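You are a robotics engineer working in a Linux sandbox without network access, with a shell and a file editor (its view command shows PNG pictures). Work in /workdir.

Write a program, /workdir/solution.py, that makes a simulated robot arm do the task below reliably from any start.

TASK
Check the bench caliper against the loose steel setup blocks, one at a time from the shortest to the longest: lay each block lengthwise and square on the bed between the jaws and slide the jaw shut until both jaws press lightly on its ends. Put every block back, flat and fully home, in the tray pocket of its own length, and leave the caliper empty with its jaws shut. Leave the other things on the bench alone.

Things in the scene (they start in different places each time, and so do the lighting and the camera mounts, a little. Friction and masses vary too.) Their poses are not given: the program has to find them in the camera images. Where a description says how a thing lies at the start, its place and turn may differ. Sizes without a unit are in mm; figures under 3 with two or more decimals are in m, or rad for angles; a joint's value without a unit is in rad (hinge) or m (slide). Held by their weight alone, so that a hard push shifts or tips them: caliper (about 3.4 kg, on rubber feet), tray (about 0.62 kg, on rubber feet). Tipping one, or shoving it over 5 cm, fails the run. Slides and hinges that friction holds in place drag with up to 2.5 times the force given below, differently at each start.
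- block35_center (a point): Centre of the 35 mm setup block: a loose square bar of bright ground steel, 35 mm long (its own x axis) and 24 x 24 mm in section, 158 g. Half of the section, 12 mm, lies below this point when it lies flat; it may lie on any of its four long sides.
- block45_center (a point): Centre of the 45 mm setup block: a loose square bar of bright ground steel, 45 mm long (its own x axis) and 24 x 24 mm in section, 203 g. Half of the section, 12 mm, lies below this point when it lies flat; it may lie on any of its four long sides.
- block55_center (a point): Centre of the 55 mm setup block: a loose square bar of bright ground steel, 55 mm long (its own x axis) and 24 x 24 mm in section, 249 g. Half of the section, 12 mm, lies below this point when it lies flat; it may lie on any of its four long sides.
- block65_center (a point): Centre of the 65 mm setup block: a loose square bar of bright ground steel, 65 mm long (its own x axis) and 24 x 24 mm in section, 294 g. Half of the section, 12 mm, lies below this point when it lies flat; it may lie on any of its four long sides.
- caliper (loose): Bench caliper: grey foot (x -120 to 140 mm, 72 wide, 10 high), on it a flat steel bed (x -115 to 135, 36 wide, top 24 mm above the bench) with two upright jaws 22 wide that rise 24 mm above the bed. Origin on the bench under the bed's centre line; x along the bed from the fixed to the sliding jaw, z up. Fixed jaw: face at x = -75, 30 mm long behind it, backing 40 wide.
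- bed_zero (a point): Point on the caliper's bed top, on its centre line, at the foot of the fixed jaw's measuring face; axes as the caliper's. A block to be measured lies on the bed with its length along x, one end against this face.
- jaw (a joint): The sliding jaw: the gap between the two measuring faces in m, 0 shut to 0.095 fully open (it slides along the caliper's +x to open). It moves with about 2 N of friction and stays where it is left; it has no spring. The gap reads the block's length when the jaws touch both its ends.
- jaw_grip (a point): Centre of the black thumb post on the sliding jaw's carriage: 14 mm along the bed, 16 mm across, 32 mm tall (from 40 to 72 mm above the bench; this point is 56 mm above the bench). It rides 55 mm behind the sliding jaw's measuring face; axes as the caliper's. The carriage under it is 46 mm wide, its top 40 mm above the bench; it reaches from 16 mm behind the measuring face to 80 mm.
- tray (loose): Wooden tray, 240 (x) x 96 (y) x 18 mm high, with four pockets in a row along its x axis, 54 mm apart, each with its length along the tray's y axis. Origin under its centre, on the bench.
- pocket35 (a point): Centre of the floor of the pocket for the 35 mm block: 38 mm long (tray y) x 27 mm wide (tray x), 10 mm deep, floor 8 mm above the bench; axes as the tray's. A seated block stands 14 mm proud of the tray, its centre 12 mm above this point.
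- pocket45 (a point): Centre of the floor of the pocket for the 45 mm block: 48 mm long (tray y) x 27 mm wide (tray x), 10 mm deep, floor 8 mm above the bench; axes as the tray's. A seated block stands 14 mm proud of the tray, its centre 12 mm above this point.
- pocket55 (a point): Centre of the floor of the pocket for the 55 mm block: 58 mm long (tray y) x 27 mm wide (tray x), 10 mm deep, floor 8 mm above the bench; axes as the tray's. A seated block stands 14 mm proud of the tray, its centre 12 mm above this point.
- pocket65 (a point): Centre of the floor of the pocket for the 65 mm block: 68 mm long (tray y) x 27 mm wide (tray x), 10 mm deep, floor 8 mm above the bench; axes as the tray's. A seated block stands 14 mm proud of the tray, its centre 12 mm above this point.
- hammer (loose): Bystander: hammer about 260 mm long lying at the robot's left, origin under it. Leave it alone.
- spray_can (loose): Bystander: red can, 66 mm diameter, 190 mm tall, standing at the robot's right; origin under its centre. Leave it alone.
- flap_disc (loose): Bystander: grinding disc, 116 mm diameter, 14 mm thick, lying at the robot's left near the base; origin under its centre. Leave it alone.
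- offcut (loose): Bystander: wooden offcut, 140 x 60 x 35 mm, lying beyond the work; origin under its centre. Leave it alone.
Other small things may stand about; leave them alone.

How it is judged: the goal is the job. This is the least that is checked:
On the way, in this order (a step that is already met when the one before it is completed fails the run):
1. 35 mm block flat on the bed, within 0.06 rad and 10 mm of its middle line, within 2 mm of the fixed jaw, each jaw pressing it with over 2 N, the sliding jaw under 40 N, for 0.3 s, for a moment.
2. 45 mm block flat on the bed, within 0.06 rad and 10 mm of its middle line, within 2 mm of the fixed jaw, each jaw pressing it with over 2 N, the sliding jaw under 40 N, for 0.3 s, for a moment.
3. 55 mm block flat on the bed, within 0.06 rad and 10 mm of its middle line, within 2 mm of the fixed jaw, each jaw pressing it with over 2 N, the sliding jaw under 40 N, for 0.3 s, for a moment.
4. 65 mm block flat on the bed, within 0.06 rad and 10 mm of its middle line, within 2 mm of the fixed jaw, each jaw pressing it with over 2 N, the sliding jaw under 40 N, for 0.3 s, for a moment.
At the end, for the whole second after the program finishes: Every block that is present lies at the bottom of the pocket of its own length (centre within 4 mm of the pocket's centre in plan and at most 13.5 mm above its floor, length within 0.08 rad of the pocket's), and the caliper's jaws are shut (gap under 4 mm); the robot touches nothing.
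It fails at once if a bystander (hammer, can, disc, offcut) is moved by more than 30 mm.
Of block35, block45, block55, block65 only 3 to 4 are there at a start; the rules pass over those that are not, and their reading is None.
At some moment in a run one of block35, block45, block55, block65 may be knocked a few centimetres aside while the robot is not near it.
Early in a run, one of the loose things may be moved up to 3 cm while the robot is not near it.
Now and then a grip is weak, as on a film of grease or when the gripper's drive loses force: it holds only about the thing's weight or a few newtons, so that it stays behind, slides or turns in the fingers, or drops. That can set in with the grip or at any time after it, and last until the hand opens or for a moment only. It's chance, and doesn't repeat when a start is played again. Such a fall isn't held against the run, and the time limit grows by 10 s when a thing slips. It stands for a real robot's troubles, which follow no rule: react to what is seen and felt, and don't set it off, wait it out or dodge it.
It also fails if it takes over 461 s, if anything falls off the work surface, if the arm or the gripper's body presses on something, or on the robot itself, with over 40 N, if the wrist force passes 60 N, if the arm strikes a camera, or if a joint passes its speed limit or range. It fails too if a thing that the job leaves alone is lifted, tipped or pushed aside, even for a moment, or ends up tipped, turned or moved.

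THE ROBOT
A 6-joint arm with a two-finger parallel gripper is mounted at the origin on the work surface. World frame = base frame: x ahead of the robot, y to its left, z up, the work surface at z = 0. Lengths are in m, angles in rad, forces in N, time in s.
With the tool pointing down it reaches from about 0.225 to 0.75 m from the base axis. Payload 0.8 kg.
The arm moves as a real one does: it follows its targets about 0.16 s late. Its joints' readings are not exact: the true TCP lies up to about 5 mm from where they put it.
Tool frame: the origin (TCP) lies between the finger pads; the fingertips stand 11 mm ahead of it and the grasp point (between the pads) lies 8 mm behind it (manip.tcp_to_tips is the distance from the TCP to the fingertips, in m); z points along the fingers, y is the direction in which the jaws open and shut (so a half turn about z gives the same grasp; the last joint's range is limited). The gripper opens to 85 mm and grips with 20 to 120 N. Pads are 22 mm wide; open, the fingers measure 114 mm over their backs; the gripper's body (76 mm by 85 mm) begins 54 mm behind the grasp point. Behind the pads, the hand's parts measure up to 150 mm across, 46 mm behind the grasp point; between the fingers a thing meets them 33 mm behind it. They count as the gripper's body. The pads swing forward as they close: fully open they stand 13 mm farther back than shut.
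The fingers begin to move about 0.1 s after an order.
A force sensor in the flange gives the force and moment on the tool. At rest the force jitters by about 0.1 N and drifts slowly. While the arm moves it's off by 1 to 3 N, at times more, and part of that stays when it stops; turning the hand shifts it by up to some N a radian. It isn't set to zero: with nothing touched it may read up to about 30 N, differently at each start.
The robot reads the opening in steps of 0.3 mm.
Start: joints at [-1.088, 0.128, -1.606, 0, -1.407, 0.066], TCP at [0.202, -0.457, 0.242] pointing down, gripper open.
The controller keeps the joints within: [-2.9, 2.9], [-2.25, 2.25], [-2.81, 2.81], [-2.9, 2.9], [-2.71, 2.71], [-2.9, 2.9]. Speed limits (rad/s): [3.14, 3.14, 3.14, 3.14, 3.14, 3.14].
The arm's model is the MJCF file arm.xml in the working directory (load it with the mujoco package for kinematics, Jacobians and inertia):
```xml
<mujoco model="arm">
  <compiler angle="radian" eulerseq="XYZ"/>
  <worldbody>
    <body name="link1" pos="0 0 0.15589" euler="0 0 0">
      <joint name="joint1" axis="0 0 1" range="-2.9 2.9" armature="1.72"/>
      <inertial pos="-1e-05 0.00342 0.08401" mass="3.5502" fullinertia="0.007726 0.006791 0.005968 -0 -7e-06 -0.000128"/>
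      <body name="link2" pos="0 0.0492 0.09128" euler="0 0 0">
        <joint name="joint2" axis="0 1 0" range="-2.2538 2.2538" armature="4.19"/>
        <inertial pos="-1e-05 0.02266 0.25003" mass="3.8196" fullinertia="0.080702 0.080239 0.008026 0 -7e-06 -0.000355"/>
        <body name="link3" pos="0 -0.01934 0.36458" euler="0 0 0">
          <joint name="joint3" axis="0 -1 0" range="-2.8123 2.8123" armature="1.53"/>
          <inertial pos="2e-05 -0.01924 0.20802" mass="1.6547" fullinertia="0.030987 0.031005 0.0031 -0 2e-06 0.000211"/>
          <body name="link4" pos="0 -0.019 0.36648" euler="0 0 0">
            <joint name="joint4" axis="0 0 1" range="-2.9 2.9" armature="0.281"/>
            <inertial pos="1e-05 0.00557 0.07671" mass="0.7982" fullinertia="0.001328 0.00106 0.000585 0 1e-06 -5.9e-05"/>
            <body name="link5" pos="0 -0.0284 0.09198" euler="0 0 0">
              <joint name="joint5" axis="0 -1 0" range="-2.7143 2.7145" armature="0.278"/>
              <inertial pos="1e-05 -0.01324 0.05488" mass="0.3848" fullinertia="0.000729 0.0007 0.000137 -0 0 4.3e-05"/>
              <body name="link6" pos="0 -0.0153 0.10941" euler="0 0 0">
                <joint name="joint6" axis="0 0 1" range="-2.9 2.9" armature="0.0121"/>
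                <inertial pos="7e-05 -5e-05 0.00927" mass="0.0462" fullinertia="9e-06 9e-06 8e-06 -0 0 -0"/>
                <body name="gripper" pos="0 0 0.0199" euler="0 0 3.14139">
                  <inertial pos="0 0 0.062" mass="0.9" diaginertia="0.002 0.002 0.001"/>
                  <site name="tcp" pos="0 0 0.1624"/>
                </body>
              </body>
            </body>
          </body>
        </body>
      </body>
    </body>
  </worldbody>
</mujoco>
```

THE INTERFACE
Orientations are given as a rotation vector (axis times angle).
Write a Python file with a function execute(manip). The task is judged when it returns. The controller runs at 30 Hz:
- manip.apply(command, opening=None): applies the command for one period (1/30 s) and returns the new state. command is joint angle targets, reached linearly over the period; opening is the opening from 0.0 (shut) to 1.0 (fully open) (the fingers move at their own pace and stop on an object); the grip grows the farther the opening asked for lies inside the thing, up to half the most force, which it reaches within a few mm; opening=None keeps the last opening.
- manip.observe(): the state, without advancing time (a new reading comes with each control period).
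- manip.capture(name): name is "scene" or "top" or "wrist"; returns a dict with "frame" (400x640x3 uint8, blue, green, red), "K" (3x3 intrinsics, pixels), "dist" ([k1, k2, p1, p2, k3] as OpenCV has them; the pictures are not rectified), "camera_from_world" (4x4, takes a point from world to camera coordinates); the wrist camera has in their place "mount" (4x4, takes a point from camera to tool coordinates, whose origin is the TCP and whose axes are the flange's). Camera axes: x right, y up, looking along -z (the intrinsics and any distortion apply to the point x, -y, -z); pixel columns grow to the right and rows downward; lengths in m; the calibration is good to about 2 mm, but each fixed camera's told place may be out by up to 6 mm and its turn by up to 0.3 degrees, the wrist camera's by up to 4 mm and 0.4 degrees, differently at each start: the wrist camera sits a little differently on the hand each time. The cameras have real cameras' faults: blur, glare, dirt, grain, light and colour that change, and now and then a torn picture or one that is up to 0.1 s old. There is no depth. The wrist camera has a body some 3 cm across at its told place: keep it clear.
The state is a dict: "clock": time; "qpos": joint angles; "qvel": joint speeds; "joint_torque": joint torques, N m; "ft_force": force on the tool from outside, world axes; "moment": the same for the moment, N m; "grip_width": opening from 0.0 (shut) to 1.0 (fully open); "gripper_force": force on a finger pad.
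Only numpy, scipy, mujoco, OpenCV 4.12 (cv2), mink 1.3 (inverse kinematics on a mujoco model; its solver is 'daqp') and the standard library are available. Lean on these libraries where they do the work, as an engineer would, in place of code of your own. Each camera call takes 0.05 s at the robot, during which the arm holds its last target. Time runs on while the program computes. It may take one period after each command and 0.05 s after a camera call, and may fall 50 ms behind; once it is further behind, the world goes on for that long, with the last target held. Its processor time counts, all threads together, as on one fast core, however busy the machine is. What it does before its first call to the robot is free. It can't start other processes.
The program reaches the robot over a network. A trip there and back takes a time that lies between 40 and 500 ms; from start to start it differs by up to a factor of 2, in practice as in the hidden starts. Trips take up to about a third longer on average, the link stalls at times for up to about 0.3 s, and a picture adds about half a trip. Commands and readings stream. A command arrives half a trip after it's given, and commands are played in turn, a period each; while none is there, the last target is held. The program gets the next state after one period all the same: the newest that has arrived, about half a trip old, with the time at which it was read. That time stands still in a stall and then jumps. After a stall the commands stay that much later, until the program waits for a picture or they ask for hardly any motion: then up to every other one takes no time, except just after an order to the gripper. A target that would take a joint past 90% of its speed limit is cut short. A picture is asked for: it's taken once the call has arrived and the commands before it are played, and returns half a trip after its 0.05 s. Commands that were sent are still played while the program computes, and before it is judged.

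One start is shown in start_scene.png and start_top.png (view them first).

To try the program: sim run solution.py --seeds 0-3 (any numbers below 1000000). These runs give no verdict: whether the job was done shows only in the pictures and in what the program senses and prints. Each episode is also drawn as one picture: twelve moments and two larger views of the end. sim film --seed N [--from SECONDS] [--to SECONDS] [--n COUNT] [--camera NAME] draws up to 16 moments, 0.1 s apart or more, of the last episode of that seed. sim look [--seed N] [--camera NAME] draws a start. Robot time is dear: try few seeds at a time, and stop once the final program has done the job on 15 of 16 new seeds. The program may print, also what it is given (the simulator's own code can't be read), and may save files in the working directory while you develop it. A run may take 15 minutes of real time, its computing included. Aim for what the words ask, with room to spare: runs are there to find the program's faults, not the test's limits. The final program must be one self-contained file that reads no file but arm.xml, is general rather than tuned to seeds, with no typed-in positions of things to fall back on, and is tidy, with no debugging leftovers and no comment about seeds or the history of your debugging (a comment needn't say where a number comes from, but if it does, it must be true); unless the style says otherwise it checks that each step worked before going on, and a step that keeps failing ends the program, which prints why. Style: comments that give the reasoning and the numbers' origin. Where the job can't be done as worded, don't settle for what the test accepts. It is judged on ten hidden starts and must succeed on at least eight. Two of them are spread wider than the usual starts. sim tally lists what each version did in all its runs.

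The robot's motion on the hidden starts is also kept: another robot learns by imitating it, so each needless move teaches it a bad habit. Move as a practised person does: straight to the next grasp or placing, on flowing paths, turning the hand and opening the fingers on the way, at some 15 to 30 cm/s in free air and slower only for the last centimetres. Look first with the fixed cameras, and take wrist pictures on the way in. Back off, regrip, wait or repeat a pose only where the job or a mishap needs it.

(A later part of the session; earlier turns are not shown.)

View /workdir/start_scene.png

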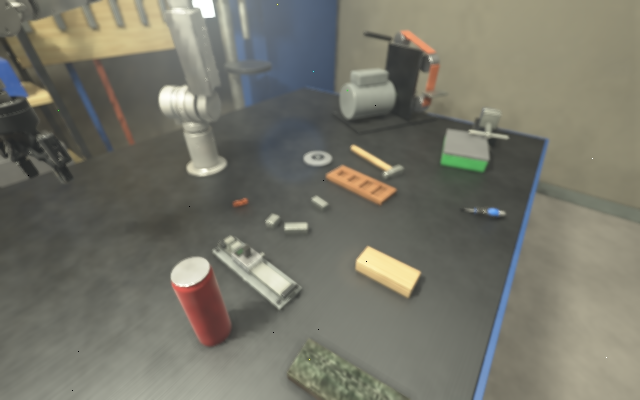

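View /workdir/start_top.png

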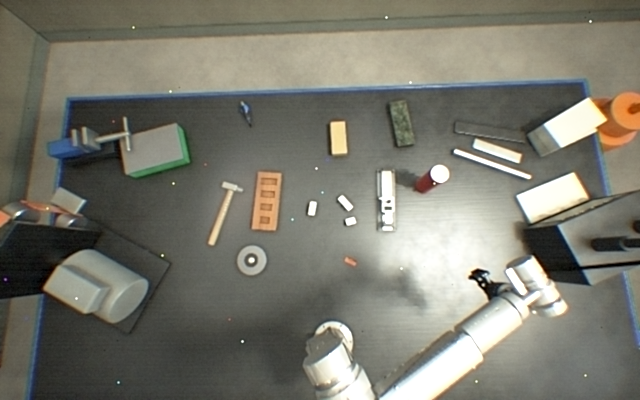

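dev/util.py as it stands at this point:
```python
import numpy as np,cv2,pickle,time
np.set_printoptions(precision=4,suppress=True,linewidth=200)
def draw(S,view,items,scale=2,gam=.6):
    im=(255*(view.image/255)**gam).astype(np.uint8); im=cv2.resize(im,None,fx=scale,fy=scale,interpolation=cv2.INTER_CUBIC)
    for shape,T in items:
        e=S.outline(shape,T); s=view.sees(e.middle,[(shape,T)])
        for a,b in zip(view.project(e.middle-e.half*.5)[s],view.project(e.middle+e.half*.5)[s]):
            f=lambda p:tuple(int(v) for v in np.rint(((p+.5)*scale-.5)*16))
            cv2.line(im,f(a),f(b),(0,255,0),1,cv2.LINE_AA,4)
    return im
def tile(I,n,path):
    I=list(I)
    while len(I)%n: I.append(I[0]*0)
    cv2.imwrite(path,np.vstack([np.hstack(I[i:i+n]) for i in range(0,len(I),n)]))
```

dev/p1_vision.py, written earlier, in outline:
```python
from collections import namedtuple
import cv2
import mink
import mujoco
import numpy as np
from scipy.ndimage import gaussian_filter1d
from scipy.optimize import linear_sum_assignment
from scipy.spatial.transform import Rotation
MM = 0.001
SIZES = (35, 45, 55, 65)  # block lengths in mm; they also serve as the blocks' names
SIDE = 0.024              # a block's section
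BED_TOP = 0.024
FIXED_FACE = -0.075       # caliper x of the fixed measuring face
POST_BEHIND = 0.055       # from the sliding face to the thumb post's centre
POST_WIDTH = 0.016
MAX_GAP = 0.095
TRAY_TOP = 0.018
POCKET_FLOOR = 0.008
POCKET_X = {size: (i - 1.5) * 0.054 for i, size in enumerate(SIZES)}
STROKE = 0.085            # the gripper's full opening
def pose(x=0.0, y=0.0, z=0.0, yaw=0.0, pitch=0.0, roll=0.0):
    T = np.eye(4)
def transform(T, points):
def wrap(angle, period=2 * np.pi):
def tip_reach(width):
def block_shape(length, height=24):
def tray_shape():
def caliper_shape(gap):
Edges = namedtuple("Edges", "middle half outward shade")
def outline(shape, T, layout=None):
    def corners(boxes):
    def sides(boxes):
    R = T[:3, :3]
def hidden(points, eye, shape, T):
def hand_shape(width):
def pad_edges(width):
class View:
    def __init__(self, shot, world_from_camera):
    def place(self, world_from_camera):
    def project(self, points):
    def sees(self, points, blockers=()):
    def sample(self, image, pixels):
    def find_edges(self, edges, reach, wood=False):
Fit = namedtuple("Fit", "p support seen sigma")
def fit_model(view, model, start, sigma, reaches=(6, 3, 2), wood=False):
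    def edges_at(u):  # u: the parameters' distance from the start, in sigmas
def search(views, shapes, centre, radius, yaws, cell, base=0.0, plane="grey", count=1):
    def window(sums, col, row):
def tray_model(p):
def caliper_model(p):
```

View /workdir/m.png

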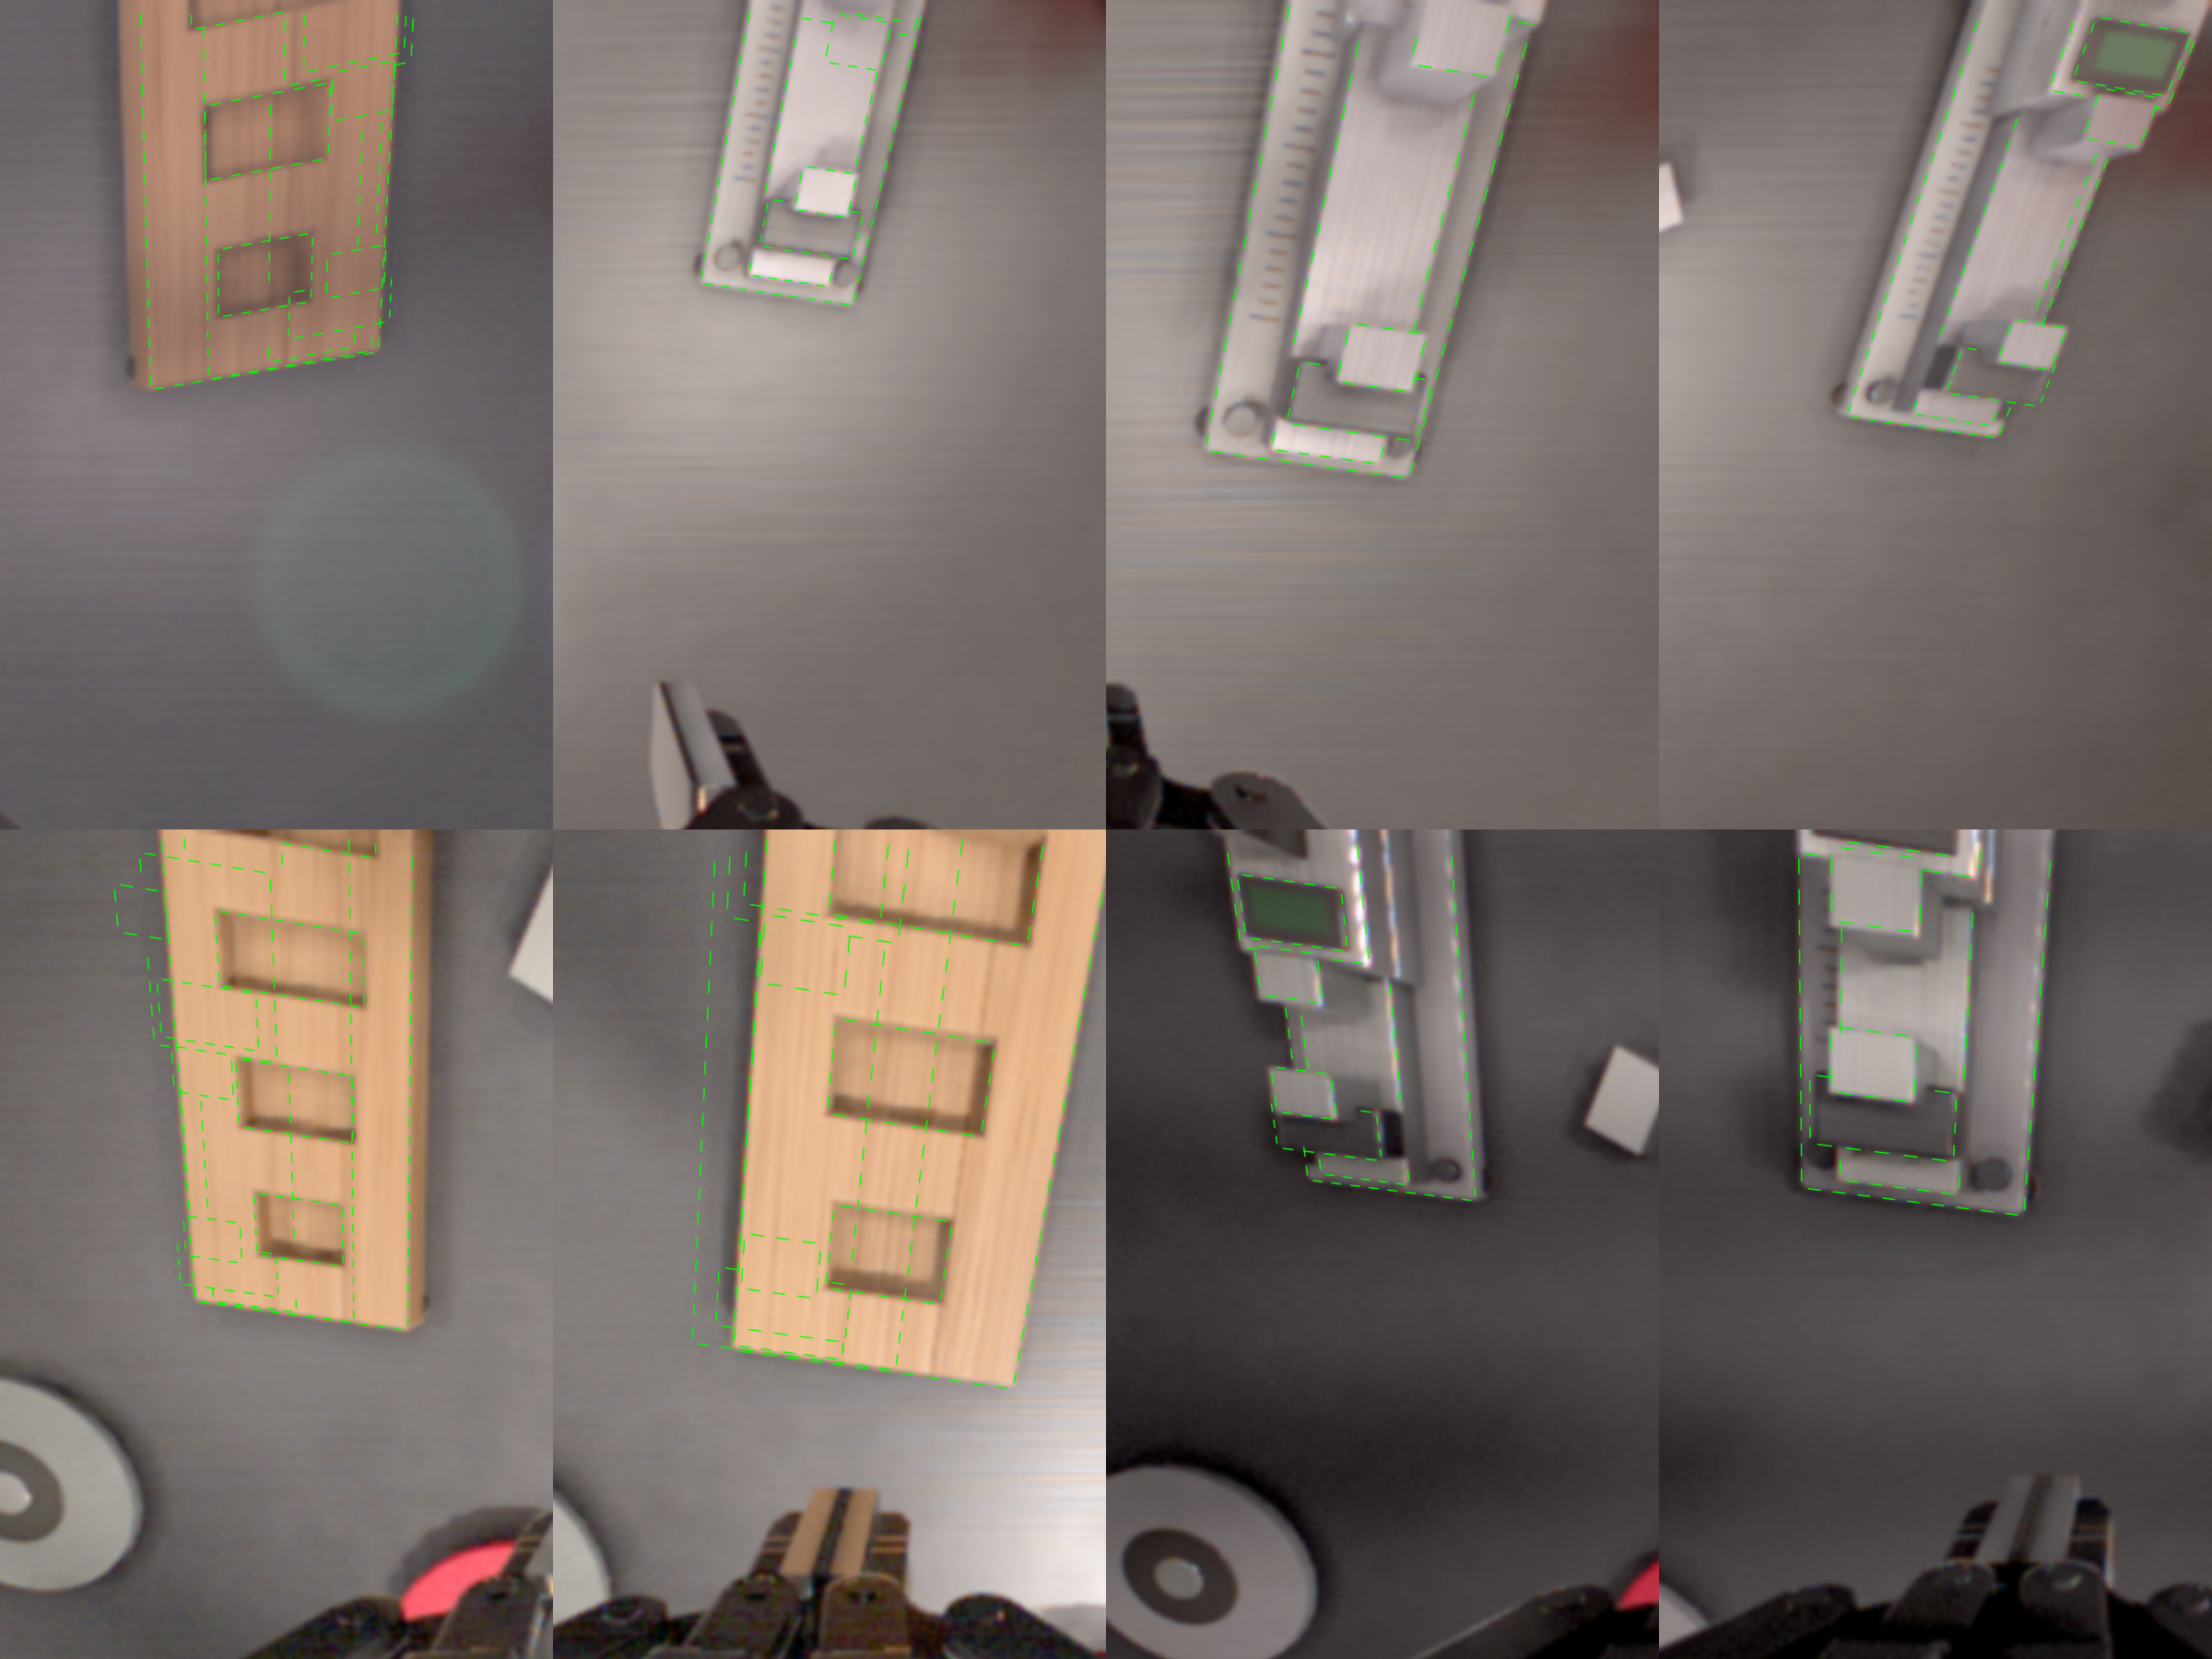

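```bash
cd /workdir; cat > dev/t2.py <<'E'
from util import *
import p1_vision as S
from p1_vision import *
ims=[]
for s in range(8,13):
    o,l=pickle.load(open(f'data/sv_{s}.pkl','rb'))
    for i in (4,6):
        c=o[i]; v=View(c,c['mount']); w=c['state']['grip_width']*STROKE; sc=4
        im=(255*(c['frame']/255)**.5).astype(np.uint8); im=cv2.resize(im,None,fx=sc,fy=sc,interpolation=cv2.INTER_CUBIC)
        t=tip_reach(w)
        for sg in(-1,1):
            P=np.array([[-.011,w/2,t],[.011,w/2,t],[.011,w/2+.007,t],[.011,w/2+.007,t-.0375],[.011,w/2,t-.0375],[.011,w/2,t]])*[1,sg,1]
            cv2.polylines(im,[np.int32((v.project(P)+.5)*sc)],False,(0,255,0))
        ims.append(im[225*sc:315*sc,150*sc:400*sc])
tile(ims,2,'m.png')
E
python dev/t2.py
```

View /workdir/m.png

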